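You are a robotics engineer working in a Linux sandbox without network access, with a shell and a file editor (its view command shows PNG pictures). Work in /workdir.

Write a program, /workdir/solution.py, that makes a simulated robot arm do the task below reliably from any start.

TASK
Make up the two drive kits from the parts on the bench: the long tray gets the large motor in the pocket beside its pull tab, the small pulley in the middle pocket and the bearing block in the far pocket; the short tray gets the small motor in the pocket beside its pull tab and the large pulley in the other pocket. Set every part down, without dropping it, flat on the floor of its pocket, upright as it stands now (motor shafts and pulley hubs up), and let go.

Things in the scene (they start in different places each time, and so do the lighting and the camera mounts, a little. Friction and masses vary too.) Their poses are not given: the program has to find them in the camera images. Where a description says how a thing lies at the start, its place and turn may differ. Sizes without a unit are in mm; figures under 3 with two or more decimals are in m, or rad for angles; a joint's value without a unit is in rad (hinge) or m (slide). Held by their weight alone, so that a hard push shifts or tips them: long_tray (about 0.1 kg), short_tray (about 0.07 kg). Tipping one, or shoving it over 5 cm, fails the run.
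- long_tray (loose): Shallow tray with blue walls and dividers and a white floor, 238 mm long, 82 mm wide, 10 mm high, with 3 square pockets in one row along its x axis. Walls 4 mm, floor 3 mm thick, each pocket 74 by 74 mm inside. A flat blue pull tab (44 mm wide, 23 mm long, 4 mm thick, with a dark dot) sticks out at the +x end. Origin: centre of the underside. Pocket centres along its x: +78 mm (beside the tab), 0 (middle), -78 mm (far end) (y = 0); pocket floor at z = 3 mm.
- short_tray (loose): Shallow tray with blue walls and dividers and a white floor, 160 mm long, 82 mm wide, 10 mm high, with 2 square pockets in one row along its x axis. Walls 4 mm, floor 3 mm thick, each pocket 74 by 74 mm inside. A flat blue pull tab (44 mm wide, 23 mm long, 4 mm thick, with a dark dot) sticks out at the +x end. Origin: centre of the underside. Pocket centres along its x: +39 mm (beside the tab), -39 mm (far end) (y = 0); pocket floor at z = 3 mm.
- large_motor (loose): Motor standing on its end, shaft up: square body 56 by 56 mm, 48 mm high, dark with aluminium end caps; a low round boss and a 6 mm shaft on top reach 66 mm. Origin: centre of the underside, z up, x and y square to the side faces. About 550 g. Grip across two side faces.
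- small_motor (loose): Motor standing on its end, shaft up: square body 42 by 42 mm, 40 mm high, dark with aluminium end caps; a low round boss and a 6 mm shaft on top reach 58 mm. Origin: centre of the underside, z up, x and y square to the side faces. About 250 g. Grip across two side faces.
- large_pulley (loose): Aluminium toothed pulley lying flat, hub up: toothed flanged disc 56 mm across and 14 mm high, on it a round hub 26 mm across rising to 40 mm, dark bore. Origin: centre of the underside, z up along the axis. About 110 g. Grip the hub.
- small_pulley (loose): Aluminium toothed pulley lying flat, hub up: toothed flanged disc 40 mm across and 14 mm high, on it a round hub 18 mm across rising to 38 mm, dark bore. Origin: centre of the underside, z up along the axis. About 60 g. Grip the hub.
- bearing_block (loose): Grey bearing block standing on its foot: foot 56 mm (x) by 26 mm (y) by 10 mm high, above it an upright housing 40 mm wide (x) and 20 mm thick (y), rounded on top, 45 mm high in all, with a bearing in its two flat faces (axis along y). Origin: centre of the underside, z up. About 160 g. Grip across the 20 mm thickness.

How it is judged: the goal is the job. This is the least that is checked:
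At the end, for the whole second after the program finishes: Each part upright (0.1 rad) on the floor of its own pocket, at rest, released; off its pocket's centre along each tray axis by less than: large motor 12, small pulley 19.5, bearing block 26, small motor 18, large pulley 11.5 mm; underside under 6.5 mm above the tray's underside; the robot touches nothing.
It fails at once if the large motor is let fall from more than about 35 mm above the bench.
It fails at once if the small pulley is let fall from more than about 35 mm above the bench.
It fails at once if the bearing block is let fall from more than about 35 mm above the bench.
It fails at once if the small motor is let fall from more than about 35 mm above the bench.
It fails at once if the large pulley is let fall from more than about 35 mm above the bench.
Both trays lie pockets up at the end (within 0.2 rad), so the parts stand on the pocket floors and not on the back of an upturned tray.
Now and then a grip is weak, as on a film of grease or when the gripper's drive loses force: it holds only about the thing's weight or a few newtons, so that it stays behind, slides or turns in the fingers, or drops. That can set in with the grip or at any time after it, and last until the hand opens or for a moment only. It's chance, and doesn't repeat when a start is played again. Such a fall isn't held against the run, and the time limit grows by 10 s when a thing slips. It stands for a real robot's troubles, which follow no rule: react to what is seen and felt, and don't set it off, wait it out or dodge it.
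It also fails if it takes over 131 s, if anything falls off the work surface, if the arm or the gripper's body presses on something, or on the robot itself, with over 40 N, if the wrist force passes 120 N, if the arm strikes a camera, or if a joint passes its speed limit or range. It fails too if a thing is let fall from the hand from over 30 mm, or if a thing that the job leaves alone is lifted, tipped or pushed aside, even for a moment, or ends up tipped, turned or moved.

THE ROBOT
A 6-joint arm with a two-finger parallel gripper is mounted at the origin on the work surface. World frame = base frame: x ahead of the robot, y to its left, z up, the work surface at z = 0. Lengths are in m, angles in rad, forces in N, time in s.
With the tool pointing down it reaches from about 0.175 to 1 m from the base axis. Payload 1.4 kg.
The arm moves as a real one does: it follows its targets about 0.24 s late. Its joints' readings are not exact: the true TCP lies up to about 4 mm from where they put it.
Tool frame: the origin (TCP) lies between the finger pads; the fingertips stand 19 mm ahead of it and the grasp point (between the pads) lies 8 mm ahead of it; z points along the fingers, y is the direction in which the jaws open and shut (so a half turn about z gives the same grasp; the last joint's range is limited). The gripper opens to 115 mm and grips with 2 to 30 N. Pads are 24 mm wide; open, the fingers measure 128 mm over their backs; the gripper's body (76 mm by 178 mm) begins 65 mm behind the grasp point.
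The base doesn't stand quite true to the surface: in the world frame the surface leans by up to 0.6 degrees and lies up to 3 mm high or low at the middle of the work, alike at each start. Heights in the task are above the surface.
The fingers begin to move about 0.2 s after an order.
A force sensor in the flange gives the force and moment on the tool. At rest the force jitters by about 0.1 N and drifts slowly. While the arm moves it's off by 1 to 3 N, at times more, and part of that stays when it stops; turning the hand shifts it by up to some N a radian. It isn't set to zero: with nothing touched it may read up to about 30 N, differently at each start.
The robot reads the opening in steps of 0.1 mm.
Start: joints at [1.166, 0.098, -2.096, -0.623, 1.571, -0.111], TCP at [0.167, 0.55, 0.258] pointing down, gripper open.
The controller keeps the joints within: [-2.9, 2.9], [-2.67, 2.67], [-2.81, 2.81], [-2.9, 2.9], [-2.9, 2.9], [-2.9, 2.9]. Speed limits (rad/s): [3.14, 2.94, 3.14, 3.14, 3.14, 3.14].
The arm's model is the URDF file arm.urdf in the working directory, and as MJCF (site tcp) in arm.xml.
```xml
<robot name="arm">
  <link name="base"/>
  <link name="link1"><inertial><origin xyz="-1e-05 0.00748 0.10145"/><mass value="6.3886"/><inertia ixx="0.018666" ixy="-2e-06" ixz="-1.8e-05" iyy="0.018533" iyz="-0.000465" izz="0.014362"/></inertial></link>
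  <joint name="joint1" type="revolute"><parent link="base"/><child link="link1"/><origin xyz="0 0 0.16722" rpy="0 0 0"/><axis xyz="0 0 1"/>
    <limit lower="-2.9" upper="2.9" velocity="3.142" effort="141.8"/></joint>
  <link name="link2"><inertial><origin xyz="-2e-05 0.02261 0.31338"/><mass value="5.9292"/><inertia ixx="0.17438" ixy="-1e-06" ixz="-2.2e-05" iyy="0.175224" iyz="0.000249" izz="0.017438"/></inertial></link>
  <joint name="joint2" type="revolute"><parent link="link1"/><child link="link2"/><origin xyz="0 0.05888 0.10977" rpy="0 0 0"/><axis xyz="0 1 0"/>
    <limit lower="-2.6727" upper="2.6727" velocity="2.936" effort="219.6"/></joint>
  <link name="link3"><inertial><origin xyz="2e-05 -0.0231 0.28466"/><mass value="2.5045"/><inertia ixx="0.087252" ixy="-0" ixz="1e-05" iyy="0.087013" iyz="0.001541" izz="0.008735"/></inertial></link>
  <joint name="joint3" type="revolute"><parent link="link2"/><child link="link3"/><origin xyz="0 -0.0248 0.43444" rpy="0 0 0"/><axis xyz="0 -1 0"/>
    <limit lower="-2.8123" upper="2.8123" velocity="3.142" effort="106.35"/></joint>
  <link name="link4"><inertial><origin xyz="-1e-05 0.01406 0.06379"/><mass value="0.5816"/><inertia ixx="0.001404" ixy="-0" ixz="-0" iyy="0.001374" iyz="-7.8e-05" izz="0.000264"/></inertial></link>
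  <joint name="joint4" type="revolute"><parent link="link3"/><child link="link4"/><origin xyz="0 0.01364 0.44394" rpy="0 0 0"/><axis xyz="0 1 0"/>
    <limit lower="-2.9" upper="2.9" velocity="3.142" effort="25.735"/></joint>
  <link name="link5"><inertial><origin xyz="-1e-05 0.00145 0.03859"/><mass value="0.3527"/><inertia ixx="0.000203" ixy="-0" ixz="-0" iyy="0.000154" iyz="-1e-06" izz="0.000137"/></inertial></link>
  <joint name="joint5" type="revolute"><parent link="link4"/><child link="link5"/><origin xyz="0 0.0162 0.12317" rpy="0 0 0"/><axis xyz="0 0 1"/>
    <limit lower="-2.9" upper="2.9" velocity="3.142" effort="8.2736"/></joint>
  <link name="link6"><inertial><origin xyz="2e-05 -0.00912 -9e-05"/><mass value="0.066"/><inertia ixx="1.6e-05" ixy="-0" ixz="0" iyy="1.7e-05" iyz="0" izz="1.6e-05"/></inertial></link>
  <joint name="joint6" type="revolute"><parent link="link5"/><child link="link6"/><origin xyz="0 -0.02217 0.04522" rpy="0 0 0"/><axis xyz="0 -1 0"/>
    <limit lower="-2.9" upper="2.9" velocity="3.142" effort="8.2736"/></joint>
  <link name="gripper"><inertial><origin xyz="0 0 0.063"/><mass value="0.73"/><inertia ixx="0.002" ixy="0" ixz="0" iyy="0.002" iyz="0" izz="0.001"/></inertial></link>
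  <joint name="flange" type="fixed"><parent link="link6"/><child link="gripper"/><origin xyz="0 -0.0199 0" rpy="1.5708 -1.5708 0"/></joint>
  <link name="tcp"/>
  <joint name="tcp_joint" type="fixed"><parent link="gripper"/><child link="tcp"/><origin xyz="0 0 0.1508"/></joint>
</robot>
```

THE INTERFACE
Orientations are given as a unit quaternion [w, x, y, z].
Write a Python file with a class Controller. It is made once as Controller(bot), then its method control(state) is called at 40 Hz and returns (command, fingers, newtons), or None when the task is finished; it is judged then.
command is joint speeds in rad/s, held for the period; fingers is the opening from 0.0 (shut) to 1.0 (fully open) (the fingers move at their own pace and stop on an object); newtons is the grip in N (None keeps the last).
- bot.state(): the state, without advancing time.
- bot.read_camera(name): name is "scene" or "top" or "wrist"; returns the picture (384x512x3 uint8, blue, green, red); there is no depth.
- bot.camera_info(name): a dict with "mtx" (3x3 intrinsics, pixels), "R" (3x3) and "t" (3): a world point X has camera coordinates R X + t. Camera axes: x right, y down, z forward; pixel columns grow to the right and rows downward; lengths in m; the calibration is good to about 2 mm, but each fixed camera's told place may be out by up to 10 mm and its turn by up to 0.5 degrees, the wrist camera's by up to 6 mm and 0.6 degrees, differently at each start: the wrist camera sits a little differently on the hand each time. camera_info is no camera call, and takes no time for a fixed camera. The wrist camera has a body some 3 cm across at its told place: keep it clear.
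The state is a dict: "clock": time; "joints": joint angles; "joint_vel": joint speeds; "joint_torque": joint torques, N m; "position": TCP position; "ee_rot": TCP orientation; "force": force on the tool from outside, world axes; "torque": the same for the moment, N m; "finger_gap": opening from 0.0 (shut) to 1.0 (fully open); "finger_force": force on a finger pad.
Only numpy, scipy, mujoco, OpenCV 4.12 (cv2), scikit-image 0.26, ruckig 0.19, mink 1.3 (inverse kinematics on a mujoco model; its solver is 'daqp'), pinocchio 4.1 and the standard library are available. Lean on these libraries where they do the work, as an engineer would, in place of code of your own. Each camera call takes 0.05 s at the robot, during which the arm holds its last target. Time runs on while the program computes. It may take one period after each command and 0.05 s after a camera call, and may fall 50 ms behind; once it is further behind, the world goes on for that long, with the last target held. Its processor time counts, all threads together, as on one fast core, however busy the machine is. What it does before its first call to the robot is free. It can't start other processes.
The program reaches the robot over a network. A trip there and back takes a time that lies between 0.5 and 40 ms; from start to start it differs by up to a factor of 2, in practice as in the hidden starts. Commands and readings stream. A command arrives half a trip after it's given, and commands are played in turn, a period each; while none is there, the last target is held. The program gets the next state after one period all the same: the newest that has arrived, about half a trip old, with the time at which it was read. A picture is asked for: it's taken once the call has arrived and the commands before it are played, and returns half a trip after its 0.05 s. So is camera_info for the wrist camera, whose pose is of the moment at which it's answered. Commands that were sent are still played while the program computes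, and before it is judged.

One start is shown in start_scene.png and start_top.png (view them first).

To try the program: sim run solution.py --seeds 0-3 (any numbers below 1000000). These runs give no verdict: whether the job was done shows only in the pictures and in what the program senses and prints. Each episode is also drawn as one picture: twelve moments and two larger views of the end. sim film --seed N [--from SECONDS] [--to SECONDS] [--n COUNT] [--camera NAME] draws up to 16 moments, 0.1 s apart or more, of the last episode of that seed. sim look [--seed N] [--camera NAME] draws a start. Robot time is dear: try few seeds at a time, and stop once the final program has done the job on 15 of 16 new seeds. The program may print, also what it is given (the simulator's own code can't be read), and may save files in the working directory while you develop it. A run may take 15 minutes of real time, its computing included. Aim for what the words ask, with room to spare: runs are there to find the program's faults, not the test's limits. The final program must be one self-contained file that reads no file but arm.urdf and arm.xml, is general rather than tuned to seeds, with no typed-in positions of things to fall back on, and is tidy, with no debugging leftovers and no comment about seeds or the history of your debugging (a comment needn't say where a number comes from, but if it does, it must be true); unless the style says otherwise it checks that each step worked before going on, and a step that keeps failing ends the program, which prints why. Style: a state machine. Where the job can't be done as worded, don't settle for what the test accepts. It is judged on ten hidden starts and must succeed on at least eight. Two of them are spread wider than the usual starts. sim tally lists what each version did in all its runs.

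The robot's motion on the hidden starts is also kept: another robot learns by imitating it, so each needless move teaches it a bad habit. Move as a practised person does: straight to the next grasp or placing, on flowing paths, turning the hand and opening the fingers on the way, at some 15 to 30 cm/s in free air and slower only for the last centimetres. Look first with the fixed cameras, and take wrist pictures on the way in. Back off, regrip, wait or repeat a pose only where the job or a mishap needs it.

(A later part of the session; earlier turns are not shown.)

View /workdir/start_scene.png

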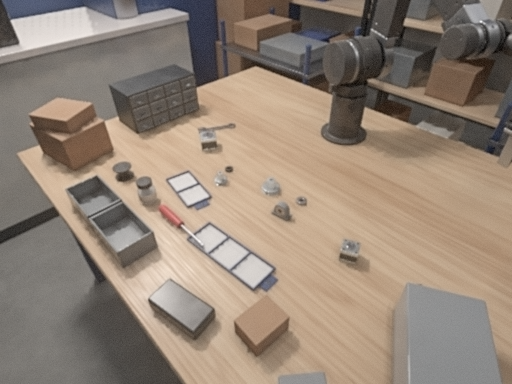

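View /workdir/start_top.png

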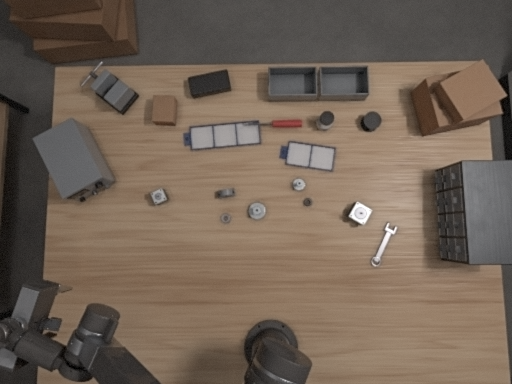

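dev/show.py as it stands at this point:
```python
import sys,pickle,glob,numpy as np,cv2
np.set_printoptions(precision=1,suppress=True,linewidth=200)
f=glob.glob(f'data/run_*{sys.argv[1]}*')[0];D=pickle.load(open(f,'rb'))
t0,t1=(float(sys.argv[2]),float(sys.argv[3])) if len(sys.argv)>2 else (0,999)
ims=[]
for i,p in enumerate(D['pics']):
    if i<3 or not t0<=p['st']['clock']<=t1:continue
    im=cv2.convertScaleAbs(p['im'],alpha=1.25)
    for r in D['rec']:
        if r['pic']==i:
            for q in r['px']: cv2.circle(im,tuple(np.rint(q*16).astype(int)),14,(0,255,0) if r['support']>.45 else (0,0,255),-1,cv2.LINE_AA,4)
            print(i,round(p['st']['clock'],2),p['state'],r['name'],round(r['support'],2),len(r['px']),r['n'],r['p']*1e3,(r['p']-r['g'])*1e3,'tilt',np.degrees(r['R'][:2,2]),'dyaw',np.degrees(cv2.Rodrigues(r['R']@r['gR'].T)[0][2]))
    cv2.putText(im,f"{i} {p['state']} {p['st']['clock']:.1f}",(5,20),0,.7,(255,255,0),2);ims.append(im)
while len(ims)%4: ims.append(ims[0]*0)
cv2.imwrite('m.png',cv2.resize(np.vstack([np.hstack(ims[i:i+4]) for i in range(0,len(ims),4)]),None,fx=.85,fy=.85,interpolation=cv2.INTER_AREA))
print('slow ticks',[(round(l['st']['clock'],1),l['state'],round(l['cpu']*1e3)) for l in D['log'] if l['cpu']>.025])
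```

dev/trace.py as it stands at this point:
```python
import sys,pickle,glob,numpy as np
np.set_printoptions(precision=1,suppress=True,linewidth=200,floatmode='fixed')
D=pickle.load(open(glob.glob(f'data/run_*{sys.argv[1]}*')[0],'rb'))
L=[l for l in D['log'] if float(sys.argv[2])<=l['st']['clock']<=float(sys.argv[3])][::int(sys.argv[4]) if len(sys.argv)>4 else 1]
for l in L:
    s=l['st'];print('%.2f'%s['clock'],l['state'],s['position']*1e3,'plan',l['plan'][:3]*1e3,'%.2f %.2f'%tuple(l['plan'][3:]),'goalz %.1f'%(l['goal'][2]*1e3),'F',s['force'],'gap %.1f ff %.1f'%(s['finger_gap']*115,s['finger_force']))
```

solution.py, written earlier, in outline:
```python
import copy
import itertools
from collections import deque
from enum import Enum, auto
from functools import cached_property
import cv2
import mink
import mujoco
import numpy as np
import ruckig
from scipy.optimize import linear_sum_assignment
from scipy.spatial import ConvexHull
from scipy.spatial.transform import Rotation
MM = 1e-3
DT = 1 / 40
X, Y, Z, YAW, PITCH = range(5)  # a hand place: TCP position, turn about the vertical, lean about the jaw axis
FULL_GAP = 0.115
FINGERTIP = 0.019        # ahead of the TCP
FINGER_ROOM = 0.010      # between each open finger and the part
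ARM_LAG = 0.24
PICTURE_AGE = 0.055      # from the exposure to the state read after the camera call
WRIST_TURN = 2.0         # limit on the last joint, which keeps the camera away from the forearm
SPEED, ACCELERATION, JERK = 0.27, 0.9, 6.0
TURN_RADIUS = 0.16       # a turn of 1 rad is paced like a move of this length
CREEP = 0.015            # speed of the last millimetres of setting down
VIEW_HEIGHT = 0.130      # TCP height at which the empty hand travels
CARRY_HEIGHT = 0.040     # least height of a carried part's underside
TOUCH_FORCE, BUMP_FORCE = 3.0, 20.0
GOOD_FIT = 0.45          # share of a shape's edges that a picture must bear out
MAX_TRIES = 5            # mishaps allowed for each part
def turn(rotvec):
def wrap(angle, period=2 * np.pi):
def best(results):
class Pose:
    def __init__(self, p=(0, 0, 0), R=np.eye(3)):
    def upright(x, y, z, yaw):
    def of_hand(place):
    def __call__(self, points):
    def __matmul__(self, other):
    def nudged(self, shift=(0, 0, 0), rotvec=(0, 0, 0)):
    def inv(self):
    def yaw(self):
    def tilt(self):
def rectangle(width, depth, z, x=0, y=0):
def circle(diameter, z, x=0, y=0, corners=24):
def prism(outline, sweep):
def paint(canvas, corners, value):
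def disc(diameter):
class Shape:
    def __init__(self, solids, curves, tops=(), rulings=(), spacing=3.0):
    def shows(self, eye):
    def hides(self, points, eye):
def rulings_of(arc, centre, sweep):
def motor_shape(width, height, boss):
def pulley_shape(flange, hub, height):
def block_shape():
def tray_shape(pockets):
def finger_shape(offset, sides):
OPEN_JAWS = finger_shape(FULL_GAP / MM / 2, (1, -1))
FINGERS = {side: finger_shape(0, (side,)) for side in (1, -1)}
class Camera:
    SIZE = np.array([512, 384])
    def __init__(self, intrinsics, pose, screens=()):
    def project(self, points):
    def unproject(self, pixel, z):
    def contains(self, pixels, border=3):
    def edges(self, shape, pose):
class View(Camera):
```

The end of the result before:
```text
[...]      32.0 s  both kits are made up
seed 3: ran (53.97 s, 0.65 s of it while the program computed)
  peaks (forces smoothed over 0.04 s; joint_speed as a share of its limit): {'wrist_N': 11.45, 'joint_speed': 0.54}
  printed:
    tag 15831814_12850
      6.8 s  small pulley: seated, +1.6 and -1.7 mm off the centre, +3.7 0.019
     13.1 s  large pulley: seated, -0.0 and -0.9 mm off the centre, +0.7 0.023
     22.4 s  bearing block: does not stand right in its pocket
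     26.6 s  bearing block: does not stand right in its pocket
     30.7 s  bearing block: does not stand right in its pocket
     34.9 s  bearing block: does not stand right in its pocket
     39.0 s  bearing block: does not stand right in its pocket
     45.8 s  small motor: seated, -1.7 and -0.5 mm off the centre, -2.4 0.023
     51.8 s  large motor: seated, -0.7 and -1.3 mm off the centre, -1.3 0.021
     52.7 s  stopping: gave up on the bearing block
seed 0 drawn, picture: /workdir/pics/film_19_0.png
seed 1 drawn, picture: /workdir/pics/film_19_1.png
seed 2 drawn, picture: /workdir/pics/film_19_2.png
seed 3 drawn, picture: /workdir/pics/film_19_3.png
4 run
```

```bash
cd /workdir; python3 dev/show.py 15831814 13 31;  cp m.png m1.png; python3 dev/show.py 15831734 8 18.1;  cp m.png m0.png;python3 dev/show.py 15831859 27 36; python3 dev/trace.py 15831859 28.6 30.5 2
```

View /workdir/m1.png

View /workdir/m0.png

View /workdir/m.png

```text
11 14.88 APPROACH bearing block 0.65 176 5 [ 456.  -461.2   -5.1] [-4.4 -2.6 -2.3] tilt [ 0.1 -0. ] dyaw [-15.2]
12 17.32 LIFT bearing block 0.74 108 1 [-2.1 -0.1 50.8] [-1.2 -0.1  0.8] tilt [ 0.8 -0.3] dyaw [0.2]
13 20.06 CARRY bearing block 0.65 108 1 [-2.3 -0.2 50.5] [-0.3 -0.  -0.2] tilt [ 1.5 -0.3] dyaw [0.1]
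13 20.06 CARRY long tray 0.76 193 3 [635.8 157.9  -5.8] [ 0.6  1.  -1.9] tilt [0.1 0.1] dyaw [0.1]
14 22.28 RELEASE long tray 0.76 123 3 [636.8 156.5  -3.5] [ 1.  -1.4  2.3] tilt [0.1 0.1] dyaw [-0.1]
14 22.28 RELEASE bearing block 0.68 176 1 [639.9  79.1   2.8] [ 0.  -0.9  4.9] tilt [ 2.5 -5.8] dyaw [1.3]
15 22.93 APPROACH bearing block 0.67 184 5 [639.9  79.5   3.1] [0.  0.4 0.4] tilt [ 2.  -6.1] dyaw [-1.4]
16 24.82 LIFT bearing block 0.62 105 1 [-2.  -0.5 40.2] [-0.2 -0.5  2.6] tilt [ 3.2 -0.1] dyaw [0.4]
17 24.92 CARRY bearing block 0.66 104 1 [-2.  -0.4 40.8] [0.  0.  0.5] tilt [ 2.4 -0.3] dyaw [0.2]
17 24.92 CARRY long tray 0.77 122 3 [636.6 156.5  -4. ] [-0.2  0.  -0.5] tilt [0. 0.] dyaw [-0.]
18 26.48 RELEASE long tray 0.74 112 3 [636.9 156.6  -3.6] [0.3 0.  0.4] tilt [ 0. -0.] dyaw [-0.]
18 26.48 RELEASE bearing block 0.74 176 1 [639.5  77.8   3.4] [-0.6 -1.   4.8] tilt [ 2.9 -6.6] dyaw [1.6]
19 27.15 APPROACH bearing block 0.67 185 5 [639.8  79.1   2.5] [ 0.3  1.3 -0.9] tilt [ 1.7 -7. ] dyaw [-1.9]
20 29.03 LIFT bearing block 0.63 106 1 [-1.5 -0.2 40.2] [ 0.5 -0.2  2.7] tilt [ 2.8 -0.4] dyaw [0.4]
21 29.13 CARRY bearing block 0.71 107 1 [-1.4 -0.2 40.6] [0.1 0.1 0.3] tilt [ 2.1 -0.6] dyaw [0.2]
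21 29.13 CARRY long tray 0.77 120 3 [636.7 156.6  -3.9] [-0.2 -0.  -0.3] tilt [ 0.  -0.1] dyaw [-0.]
22 30.63 RELEASE long tray 0.76 112 3 [637.  156.7  -3.6] [0.4 0.1 0.3] tilt [ 0.  -0.1] dyaw [-0.1]
22 30.63 RELEASE bearing block 0.7 176 1 [641.1  77.9   4. ] [ 1.4 -1.   4.5] tilt [ 3.  -7.2] dyaw [1.7]
slow ticks [(0.0, 'SURVEY', 1214), (22.3, 'RELEASE', 25), (44.0, 'CARRY', 26), (46.7, 'APPROACH', 26), (49.8, 'CARRY', 25)]
8 9.72 LIFT bearing block 0.6 99 1 [-3.6 -0.2 36.9] [-1.6 -0.2 -1.1] tilt [ 1.9 -0. ] dyaw [-0.1]
9 11.81 CARRY bearing block 0.65 100 1 [-3.9 -0.3 36.6] [-0.3 -0.1 -0.3] tilt [ 3.  -0.1] dyaw [0.2]
9 11.81 CARRY long tray 0.87 315 3 [ 657.4 -138.    -3.8] [3.4 2.7 0.7] tilt [ 0.2 -0.2] dyaw [0.]
10 13.64 RELEASE long tray 0.75 205 3 [ 659.  -137.3   -3.5] [1.6 0.7 0.3] tilt [ 0.4 -0.3] dyaw [0.2]
10 13.64 RELEASE bearing block 0.65 175 1 [ 653.7 -217.2    2.4] [-0.9 -0.6  5.1] tilt [13.6  1.3] dyaw [1.]
11 14.36 APPROACH bearing block 0.58 185 5 [ 654.7 -216.4    2.3] [ 1.   0.8 -0.1] tilt [7.7 0.1] dyaw [-1.4]
12 16.27 LIFT bearing block 0.6 105 1 [-3.2 -0.5 42.3] [ 0.7 -0.5  4.7] tilt [ 4.6 -0.1] dyaw [0.5]
13 16.38 CARRY bearing block 0.62 105 1 [-3.2 -0.5 43. ] [0.1 0.  0.6] tilt [ 3.6 -0.2] dyaw [0.2]
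13 16.38 CARRY long tray 0.73 223 3 [ 658.8 -137.3   -3.1] [-0.3 -0.   0.4] tilt [ 0.5 -0.5] dyaw [-0.1]
14 17.94 RELEASE long tray 0.75 213 3 [ 659.  -137.4   -3.5] [ 0.2 -0.1 -0.4] tilt [ 0.6 -0.6] dyaw [-0.]
14 17.94 RELEASE bearing block 0.61 175 1 [ 656.2 -217.    -2.2] [ 0.5 -1.2 -0.6] tilt [2.3 0.3] dyaw [0.8]
slow ticks [(0.0, 'SURVEY', 1244), (11.9, 'CARRY', 31), (16.4, 'CARRY', 25), (18.0, 'RELEASE', 25), (28.6, 'CARRY', 31), (30.0, 'RELEASE', 34), (34.2, 'CARRY', 32), (35.9, 'RELEASE', 25)]
20 27.64 APPROACH large pulley 0.64 113 1 [ 433.6 -185.9   -3.5] [ 0.8 -1.   0.6] tilt [ 0. -0.] dyaw [-0.4]
22 30.58 SEARCH large pulley 0.64 164 1 [ 434.8 -176.2   -3. ] [-2.1  2.9  1. ] tilt [ 0.8 -0.3] dyaw [0.2]
23 30.72 APPROACH large pulley 0.61 164 1 [ 434.8 -176.2   -2.8] [-0.   0.   0.2] tilt [ 0.8 -0.3] dyaw [-0.3]
24 32.62 LIFT large pulley 0.77 105 1 [-0.1 -0.7 39.6] [ 2.  -0.7 -0.8] tilt [1.  0.3] dyaw [-0.]
25 33.82 CARRY large pulley 0.74 106 1 [-0.5 -0.7 40. ] [-0.4  0.1  0.4] tilt [1.2 0.3] dyaw [0.]
25 33.82 CARRY short tray 0.82 220 3 [649.7 117.1  -2.9] [1.8 0.9 0.7] tilt [0.1 0.1] dyaw [0.]
26 35.55 RELEASE short tray 0.65 158 3 [650.1 117.4  -2.8] [0.4 0.3 0.1] tilt [0.1 0.1] dyaw [0.2]
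26 35.55 RELEASE large pulley 0.69 124 1 [661.   79.    0.7] [2.3 0.2 0.9] tilt [ 0.9 -0.3] dyaw [1.4]
slow ticks [(0.0, 'SURVEY', 1237), (17.7, 'CARRY', 28), (26.3, 'RELEASE', 27)]
28.62 GRIP [ 433.5 -185.5   39.8] plan [ 433.6 -185.9   34.5] 0.08 0.00 goalz 34.5 F [-5.6 -6.1 -3.0] gap 46.0 ff 0.0
28.67 GRIP [ 433.5 -185.6   37.4] plan [ 433.6 -185.9   34.5] 0.08 0.00 goalz 34.5 F [-5.2 -6.3 -3.1] gap 46.0 ff 0.0
28.72 GRIP [ 433.9 -185.8   36.5] plan [ 433.6 -185.9   34.5] 0.08 0.00 goalz 34.5 F [-5.2 -6.0 -2.5] gap 46.0 ff 0.0
28.77 GRIP [ 434.3 -186.1   36.4] plan [ 433.6 -185.9   34.5] 0.08 0.00 goalz 34.5 F [-4.7 -5.9 -2.0] gap 46.0 ff 0.0
28.82 GRIP [ 434.7 -186.4   36.7] plan [ 433.6 -185.9   34.5] 0.08 0.00 goalz 34.5 F [-4.9 -5.9 -2.5] gap 43.4 ff 0.0
28.87 GRIP [ 435.0 -186.6   36.9] plan [ 433.6 -185.9   34.5] 0.08 0.00 goalz 34.5 F [-5.0 -6.0 -2.3] gap 37.3 ff 0.0
28.92 GRIP [ 435.2 -186.7   37.0] plan [ 433.6 -185.9   34.5] 0.08 0.00 goalz 34.5 F [-5.1 -5.9 -2.6] gap 30.1 ff 0.0
28.97 GRIP [ 435.2 -186.8   36.9] plan [ 433.6 -185.9   34.5] 0.08 0.00 goalz 34.5 F [-5.9 -5.6  0.5] gap 25.5 ff 20.0
29.02 LIFT [ 435.4 -186.9   36.9] plan [ 433.6 -185.9   34.5] 0.08 0.00 goalz 39.8 F [-6.0 -5.0  2.9] gap 25.5 ff 20.0
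29.07 LIFT [ 435.5 -187.0   36.8] plan [ 433.6 -185.9   34.9] 0.08 0.00 goalz 39.8 F [-6.5 -4.5  5.2] gap 25.5 ff 20.0
29.12 LIFT [ 435.7 -187.1   36.8] plan [ 433.6 -185.9   36.4] 0.08 0.00 goalz 39.8 F [-6.6 -4.5  5.6] gap 25.5 ff 20.0
29.17 LIFT [ 435.6 -187.0   36.6] plan [ 433.8 -185.5   39.8] 0.08 0.00 goalz 39.8 F [-5.0 -5.5 -1.7] gap 25.7 ff 6.3
29.22 LIFT [ 435.3 -186.9   36.4] plan [ 434.8 -184.4   45.5] 0.08 0.00 goalz 39.8 F [-5.5 -5.9 -2.4] gap 25.8 ff 2.6
29.27 LIFT [ 435.0 -186.7   36.1] plan [ 437.0 -181.8   53.1] 0.08 0.00 goalz 39.8 F [-5.2 -6.3 -2.7] gap 25.8 ff 2.3
29.32 LIFT [ 434.6 -186.4   36.4] plan [ 440.7 -177.5   62.2] 0.08 0.00 goalz 39.8 F [-5.3 -6.4 -3.2] gap 25.8 ff 2.3
29.37 LIFT [ 434.2 -186.0   37.9] plan [ 445.7 -171.5   71.9] 0.08 0.00 goalz 39.8 F [-5.3 -5.7 -3.4] gap 25.8 ff 2.3
29.42 LIFT [ 434.5 -184.9   41.3] plan [ 452.3 -163.8   81.5] 0.08 0.00 goalz 39.8 F [-5.0 -5.9 -3.6] gap 25.8 ff 2.3
29.47 LIFT [ 435.9 -183.0   46.6] plan [ 460.0 -154.6   90.3] 0.08 0.00 goalz 39.8 F [-5.4 -6.0 -3.5] gap 25.8 ff 2.3
29.57 SEARCH [ 442.8 -174.7   62.9] plan [ 467.8 -145.4   96.9] 0.08 0.00 goalz 0.0 F [-4.4 -6.3 -3.8] gap 11.6 ff 0.0
29.62 SEARCH [ 448.0 -169.9   71.6] plan [ 472.6 -139.7  101.3] 0.08 0.00 goalz 0.0 F [-4.1 -6.1 -2.4] gap 4.0 ff 0.0
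29.68 SEARCH [ 453.3 -165.3   79.6] plan [ 473.8 -138.2  104.5] 0.08 0.00 goalz 0.0 F [-4.2 -5.9 -3.0] gap 1.5 ff 0.0
29.73 SEARCH [ 458.2 -160.1   86.0] plan [ 471.5 -140.7  107.9] 0.08 0.00 goalz 0.0 F [-4.9 -5.0 -2.3] gap 0.5 ff 0.0
29.77 SEARCH [ 462.8 -154.6   91.4] plan [ 467.8 -144.9  113.5] 0.08 0.00 goalz 0.0 F [-6.7 -5.4 -2.0] gap 0.5 ff 0.0
29.82 SEARCH [ 466.6 -150.0   96.1] plan [ 462.9 -150.3  120.7] 0.08 0.00 goalz 0.0 F [-4.6 -5.5 -2.5] gap 3.0 ff 0.0
29.88 SEARCH [ 469.0 -147.1  100.2] plan [ 457.4 -156.4  129.0] 0.08 0.00 goalz 0.0 F [-4.7 -5.1 -2.3] gap 9.1 ff 0.0
29.93 SEARCH [ 469.3 -146.1  104.2] plan [ 451.8 -162.6  137.4] 0.08 0.00 goalz 0.0 F [-4.2 -5.9 -2.3] gap 16.5 ff 0.0
29.98 SEARCH [ 468.0 -146.7  108.8] plan [ 446.6 -168.4  145.3] 0.08 0.00 goalz 0.0 F [-4.4 -4.9 -3.3] gap 24.1 ff 0.0
30.02 SEARCH [ 465.6 -149.0  114.5] plan [ 442.2 -173.2  151.9] 0.08 0.00 goalz 0.0 F [-4.0 -5.7 -3.1] gap 31.9 ff 0.0
30.07 SEARCH [ 462.1 -152.7  121.2] plan [ 439.2 -176.6  156.5] 0.08 0.00 goalz 0.0 F [-3.6 -5.9 -2.5] gap 39.7 ff 0.0
30.12 SEARCH [ 458.0 -157.3  128.6] plan [ 437.6 -178.4  158.9] 0.08 0.00 goalz 0.0 F [-4.5 -5.1 -3.1] gap 43.9 ff 0.0
30.18 SEARCH [ 453.9 -162.2  136.3] plan [ 437.0 -179.0  159.9] 0.08 0.00 goalz 0.0 F [-6.1 -5.3 -2.8] gap 45.2 ff 0.0
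30.23 SEARCH [ 450.1 -166.9  143.7] plan [ 436.9 -179.1  160.0] 0.08 0.00 goalz 0.0 F [-5.1 -6.1 -2.3] gap 45.7 ff 0.0
30.27 SEARCH [ 447.0 -170.8  150.0] plan [ 436.9 -179.1  160.0] 0.08 0.00 goalz 0.0 F [-5.1 -6.3 -2.2] gap 46.0 ff 0.0
30.32 SEARCH [ 444.5 -173.9  154.8] plan [ 436.9 -179.1  160.0] 0.08 0.00 goalz 0.0 F [-4.5 -6.1 -2.2] gap 46.0 ff 0.0
30.38 SEARCH [ 442.6 -176.0  157.9] plan [ 436.9 -179.1  160.0] 0.08 0.00 goalz 0.0 F [-4.5 -5.9 -1.8] gap 46.0 ff 0.0
30.43 SEARCH [ 441.2 -177.4  159.4] plan [ 436.9 -179.1  160.0] 0.08 0.00 goalz 0.0 F [-3.9 -6.2 -2.6] gap 46.0 ff 0.0
30.48 SEARCH [ 440.0 -178.1  159.7] plan [ 436.9 -179.1  160.0] 0.08 0.00 goalz 0.0 F [-4.4 -5.7 -2.2] gap 46.0 ff 0.0
```

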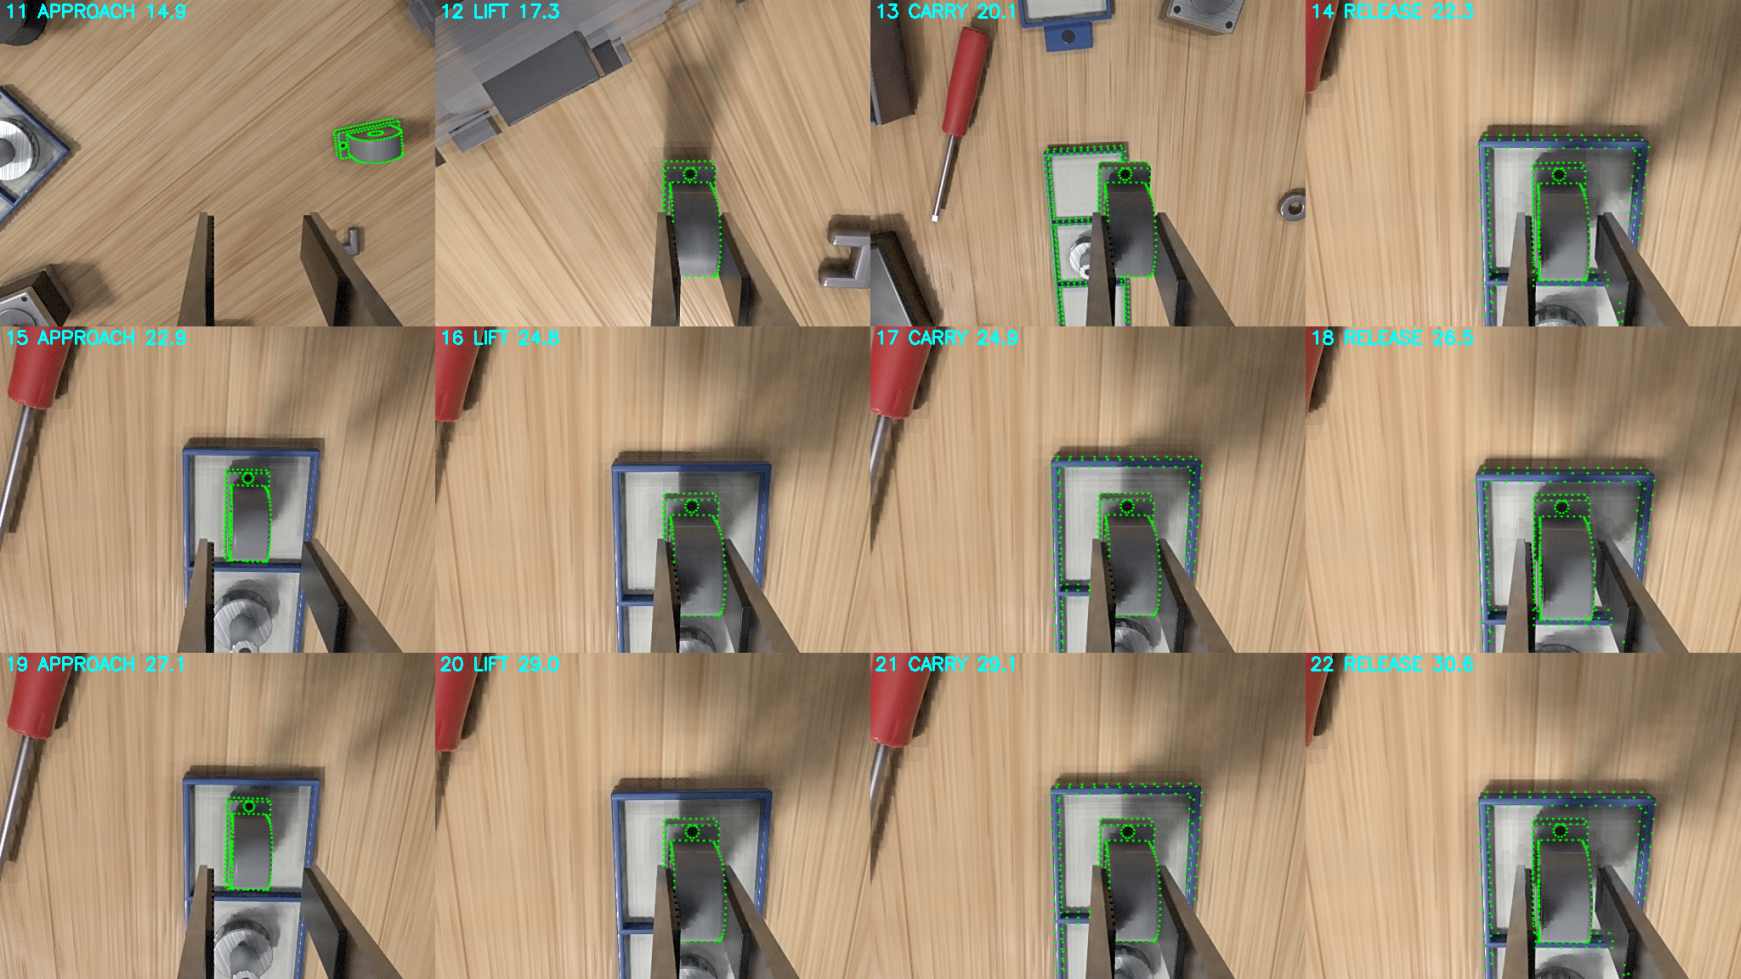

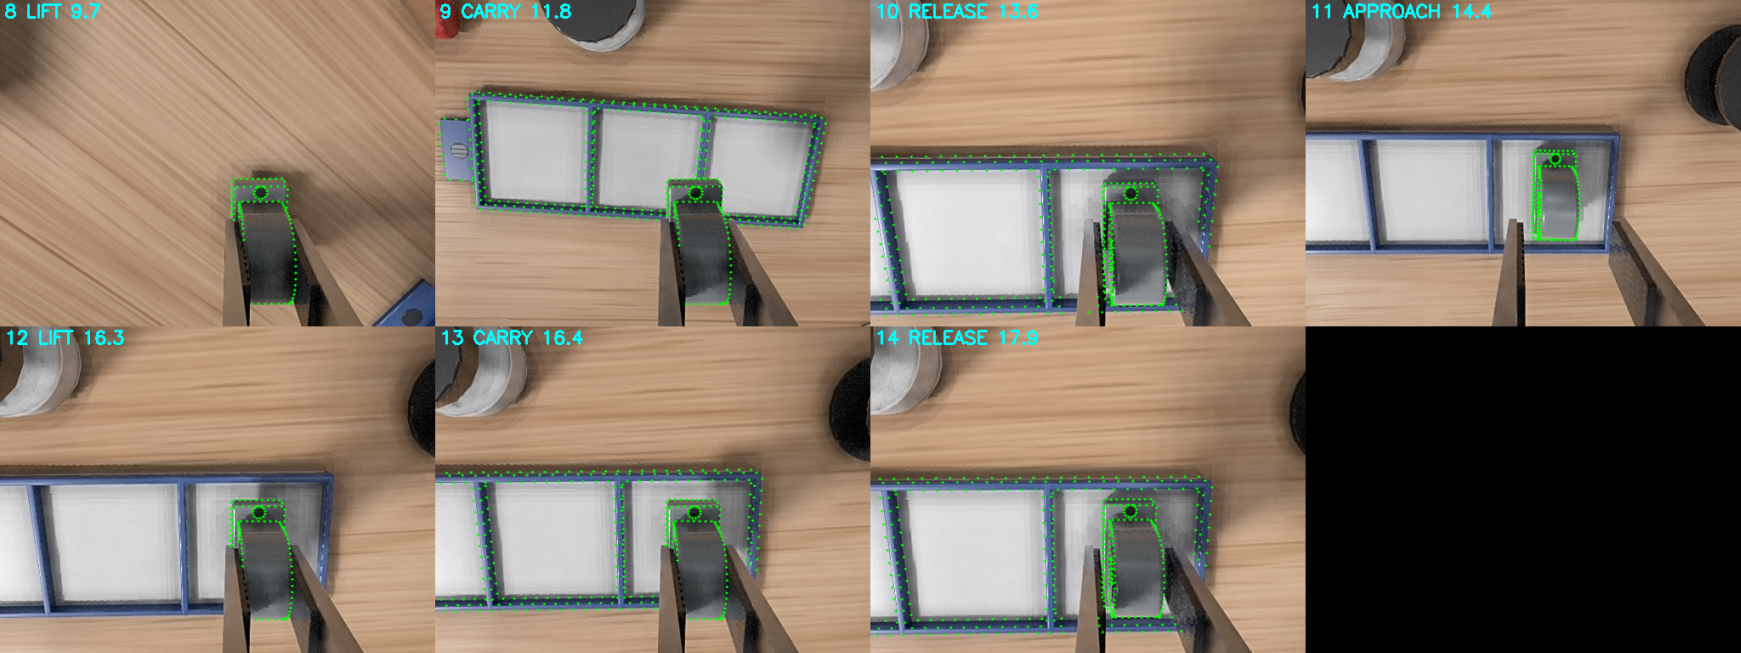

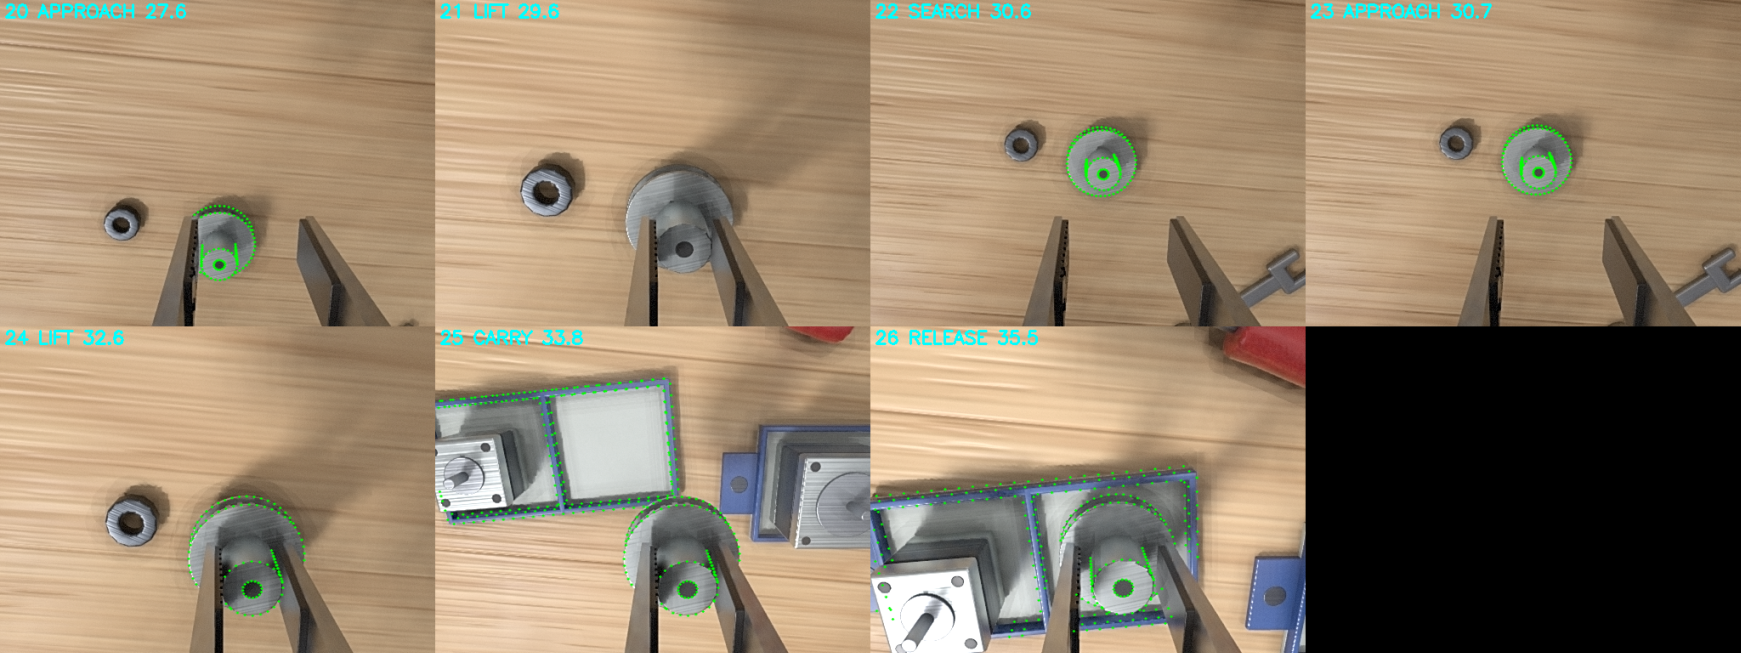

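```bash
cd /workdir; cat > dev/stats.py <<'EOF'
import sys;sys.path.insert(0,'.')
from solution import *
import pickle,glob
np.set_printoptions(precision=1,suppress=True,linewidth=200,floatmode='fixed')
rows=[]
for f in sorted(glob.glob('data/run_'+sys.argv[1]+'*')):
    D=pickle.load(open(f,'rb'));L=D['log'];t=np.array([l['st']['clock'] for l in L]);P=np.array([l['st']['position'] for l in L])
    last=None
    for r in D['rec']:
        p=D['pics'][r['pic']]
        if 'tray' in r['name']:
            if p['state']=='CARRY':
                tc=p['st']['clock']-.055;v=np.array([np.interp(tc+.03,t,P[:,k])-np.interp(tc-.03,t,P[:,k]) for k in range(3)])/.06;last=(r,v,p['hand'][1][:,0])
            elif last and p['state']=='RELEASE':
                rows.append(np.r_[(last[0]['p']-r['p'])*1e3,last[1]*1e3,last[2][:2]]);last=None
    ff=[l['st']['finger_force'] for l in L if l['state'] in('CARRY','LIFT','SET_DOWN')]
    print(f[-18:],'ff',np.unique(np.round(ff))[:12])
    # set-down: contact height and peak force
    for i in range(1,len(L)):
        if L[i]['state']=='RELEASE' and L[i-1]['state']=='SET_DOWN':
            F=np.array([l['st']['force'][2] for l in L[i-12:i+16]]);g=L[i]['goal']
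            k=next(k for k in range(i,0,-1) if P[k,2]>g[2]+.007)
            print('   %-14s t %.1f end-goal'%(L[i]['part'],t[i]),(P[i+6]-g[:3])*1e3,'at wall',(P[k]-g[:3])[:2]*1e3,'push %.1f peak %.1f'%(F[12]-np.median(F[:7]),F.max()-np.median(F[:7])),'from wall %.2fs'%(t[i]-t[k]))
R=np.array(rows);print(R[:,:3].mean(0),R[:,:3].std(0))
A=np.c_[np.r_[R[:,3],R[:,4]],np.r_[R[:,6],R[:,7]]];c=np.linalg.lstsq(A,np.r_[R[:,0],R[:,1]],rcond=None)[0];print('dt ms, along hand x',c[0]*1e3,c[1],(np.r_[R[:,0],R[:,1]]-A@c).std())
EOF
python3 dev/stats.py 1583
cat > dev/dims2.py <<'EOF'
import sys;sys.path.insert(0,'.')
from solution import *
import pickle,glob,inspect
np.set_printoptions(precision=1,suppress=True,linewidth=200)
def bs(hx=24.5,hole=6.2,hz=.3,bore=12,fx=55,fy=25,r=20,t=10,top=45,bx=56,by=26,ft=10):
    a, depth = np.linspace(0, np.pi, 13), (0, 2*t, 0)
    arch = np.c_[r * np.cos(a), np.full(13, -t), top-r + r * np.sin(a)]
    face, foot = np.vstack([arch, [[-r, -t, 10], [r, -t, 10]]]), rectangle(fx, fy, ft)
    bores = [circle(bore, y, y=25, corners=16)[:, [X, Z, Y]] for y in (t, -t)]
    bolts = [circle(hole, 10+hz, x, corners=12) for x in (hx, -hx)]
    return Shape([prism(foot, (0, 0, -10)), prism(face, depth)],[rectangle(bx, by, 0), foot, face, face + depth, *bores, *bolts, *(prism(c, depth) for c in face[-2:])],[], rulings_of(arch, (0, -t, top-r), depth))
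obs=[]
for f in sorted(glob.glob('data/run_1583*')):
    D=pickle.load(open(f,'rb'));K=D['info']['wrist']['mtx'];M=Pose(*D['mount']);n=0
    for r in D['rec']:
        p=D['pics'][r['pic']]
        if 'tray' in r['name']: tz=r['p'][2]
        if r['name']=='bearing block' and p['state'] in('RELEASE','APPROACH') and n<4:
            n+=1;H=Pose(*p['hand']);V=View(p['im'],K,H@M,[(s,H@Pose((0,k*p['st']['finger_gap']*.115/2,0))) for k,s in FINGERS.items()])
            P=Pose(r['p'],r['R']);c=P((0,0,.025));rel=p['state']=='RELEASE'
            obs.append((V,Pose.upright(c[0],c[1],tz+.003 if rel else c[2]-.025,P.yaw),rel))
def score(sh,show=False):
    t=0
    for V,P,rel in obs:
        s,Q=V.fit(sh,P,(.01,.01,.0003 if rel else .003,.003,.003,.1));_,px,n=V.edges(sh,Q);g,w=V.nearest_edges(px,n,3);t+=np.mean(w*np.exp(-g*g/2))
        if show:
            s2,A=V.fit(sh,Q,ASKEW);print(rel,'%.2f %.2f'%(s,s2),(A.p-Q.p)*1e3,'free tilt',np.degrees(A.R[:2,2]))
    return t/len(obs)
kw={k:v.default for k,v in inspect.signature(bs).parameters.items()};b=score(bs(**kw),True);print(b)
for step in (.6,.3,.3):
    for k in kw:
        for d in (step,-step):
            while True:
                k2={**kw,k:round(kw[k]+d,2)};s=score(bs(**k2))
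                if s>b+.002:b,kw=s,k2
                else:break
print(b,kw);score(bs(**kw),True)
EOF
OMP_NUM_THREADS=1 python3 dev/dims2.py
```

```text
15831734_12846.pkl ff [20.0 25.0 30.0]
   small motor    t 6.5 end-goal [ 2.5  0.5 -1.6] at wall [-0.4 -0.4] push 7.8 peak 10.0 from wall 0.50s
   bearing block  t 13.3 end-goal [ 2.3 -1.0 -1.7] at wall [-0.6 -0.1] push 7.1 peak 8.0 from wall 0.53s
   bearing block  t 17.6 end-goal [ 2.4 -1.1 -1.0] at wall [ 0.9 -0.7] push 7.2 peak 10.2 from wall 0.48s
   large pulley   t 24.0 end-goal [ 3.4  0.2 -0.2] at wall [-0.1 -0.7] push 7.9 peak 10.3 from wall 0.48s
   small pulley   t 29.6 end-goal [ 3.1 -0.9  2.2] at wall [-0.5  0.6] push 5.0 peak 10.9 from wall 0.32s
   large motor    t 35.5 end-goal [ 2.3 -0.3 -2.2] at wall [-0.5 -0.2] push 4.3 peak 7.7 from wall 0.58s
15831735_12848.pkl ff [20.0 21.0 22.0 25.0 30.0]
   large pulley   t 7.2 end-goal [ 3.4 -1.2  0.2] at wall [-1.0  0.3] push 10.5 peak 17.1 from wall 0.42s
   small motor    t 13.1 end-goal [ 2.1 -0.5 -2.6] at wall [-0.5 -0.6] push 6.2 peak 8.8 from wall 0.55s
   small pulley   t 19.4 end-goal [ 2.8  0.3 -1.1] at wall [-1.1 -0.5] push 8.1 peak 8.4 from wall 0.50s
   bearing block  t 25.4 end-goal [ 3.1 -0.0  0.6] at wall [-0.8  0.0] push 12.7 peak 15.2 from wall 0.40s
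   large motor    t 30.6 end-goal [ 2.3  0.7 -1.6] at wall [-0.3  0.1] push 7.3 peak 8.7 from wall 0.50s
15831814_12850.pkl ff [18.0 19.0 20.0 25.0 30.0]
   small pulley   t 6.4 end-goal [3.6 0.5 1.9] at wall [-0.7  0.3] push 9.1 peak 12.8 from wall 0.38s
   large pulley   t 12.6 end-goal [ 2.5 -1.0  0.0] at wall [-0.9  0.4] push 3.0 peak 12.0 from wall 0.40s
   bearing block  t 21.9 end-goal [ 2.1  0.1 -1.1] at wall [-0.8 -0.6] push 7.3 peak 7.3 from wall 0.43s
   bearing block  t 26.1 end-goal [ 1.5  0.1 -2.4] at wall [ 0.1 -0.1] push 3.4 peak 3.7 from wall 0.48s
   bearing block  t 30.3 end-goal [2.8 0.3 0.5] at wall [ 0.5 -0.1] push 6.5 peak 11.6 from wall 0.38s
   bearing block  t 34.5 end-goal [3.2 0.3 0.4] at wall [ 0.2 -0.0] push 9.6 peak 12.7 from wall 0.43s
   bearing block  t 38.6 end-goal [ 2.6  0.3 -0.3] at wall [0.3 0.0] push 8.8 peak 10.9 from wall 0.40s
   small motor    t 45.3 end-goal [ 2.6 -0.7 -1.4] at wall [-0.8 -0.1] push 7.8 peak 10.3 from wall 0.50s
   large motor    t 51.3 end-goal [ 1.8  0.5 -2.8] at wall [-1.0 -0.6] push 6.4 peak 6.4 from wall 0.60s
15831859_12845.pkl ff [ 2.0  3.0  6.0 15.0 20.0 25.0 30.0]
   small motor    t 6.9 end-goal [ 1.3  0.2 -3.7] at wall [-0.4 -0.4] push 3.2 peak 3.2 from wall 0.67s
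   large motor    t 14.1 end-goal [ 2.0 -0.4 -2.5] at wall [-0.7 -0.2] push 6.6 peak 9.2 from wall 0.57s
   small pulley   t 18.9 end-goal [ 3.0 -0.9  0.5] at wall [-0.7  0.1] push 5.5 peak 11.6 from wall 0.40s
   bearing block  t 25.9 end-goal [ 1.8 -0.8 -2.3] at wall [-0.8 -0.0] push 10.1 peak 10.1 from wall 0.55s
   large pulley   t 35.2 end-goal [ 3.4  0.1 -0.3] at wall [-0.6 -0.3] push 8.7 peak 10.3 from wall 0.47s
[-0.6 -0.4 -0.2] [0.7 0.8 0.7]
dt ms, along hand x -1.6880954774037982 -0.20708428775070914 0.7829771709898055
False 0.64 0.63 [-0.5 -0.  -0.6] free tilt [1.2 0.8]
True 0.55 0.63 [-1.4 -0.5  1.4] free tilt [5.7 1.3]
False 0.55 0.57 [-0.7  0.  -1.7] free tilt [-0.2 -0.4]
True 0.51 0.58 [-1.6 -0.3 -2.1] free tilt [1.3 0.5]
False 0.73 0.75 [-1.8 -0.6  0. ] free tilt [4.9 1.7]
True 0.64 0.64 [1.4 0.2 0.3] free tilt [-3.5 -0.5]
False 0.69 0.70 [-1.6 -0.5 -0.1] free tilt [3.1 1.8]
True 0.65 0.67 [-0.6  0.   3.4] free tilt [ 2.5 -5.8]
False 0.65 0.67 [-0.4  0.6 -0.2] free tilt [ 0.8 -1.4]
True 0.49 0.64 [-0.4 -2.9  6. ] free tilt [2.7 3.6]
False 0.48 0.50 [-0.  -0.5  0.4] free tilt [0.9 2.3]
True 0.57 0.60 [-1.1  0.3 -1.1] free tilt [ 1.  -0.9]
0.4856112835739437
0.5472403432128501 {'hx': 23.9, 'hole': 6.2, 'hz': 0.3, 'bore': 12, 'fx': 58.0, 'fy': 25.3, 'r': 20, 't': 10, 'top': 45.3, 'bx': 55.4, 'by': 25.1, 'ft': 10.3}
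False 0.60 0.61 [-1.   0.3 -2.1] free tilt [0.6 0.8]
True 0.65 0.67 [-1.1 -0.1 -0.5] free tilt [2.2 0.3]
False 0.56 0.61 [-0.2  0.1 -2.6] free tilt [-2.4 -0.8]
True 0.49 0.56 [-0.3 -1.1 -2.2] free tilt [-2.5  1.7]
False 0.72 0.76 [ 0.7 -0.  -0.3] free tilt [-1.9 -0.1]
True 0.71 0.72 [ 0.5 -0.2 -1. ] free tilt [-2.7 -0.2]
False 0.72 0.74 [-0.5  0.5  0.5] free tilt [ 1.4 -0.6]
True 0.63 0.70 [-0.5  0.1  2.6] free tilt [ 2.  -4.2]
False 0.70 0.69 [-0.2  0.3 -1.2] free tilt [0.3 0.6]
True 0.70 0.76 [-0.6 -0.2  2.4] free tilt [ 2.3 -3.7]
False 0.56 0.58 [ 0.2 -0.6 -0.9] free tilt [-1.5  1.2]
True 0.61 0.65 [-0.3  0.1 -0.8] free tilt [-0.6 -0.6]
```

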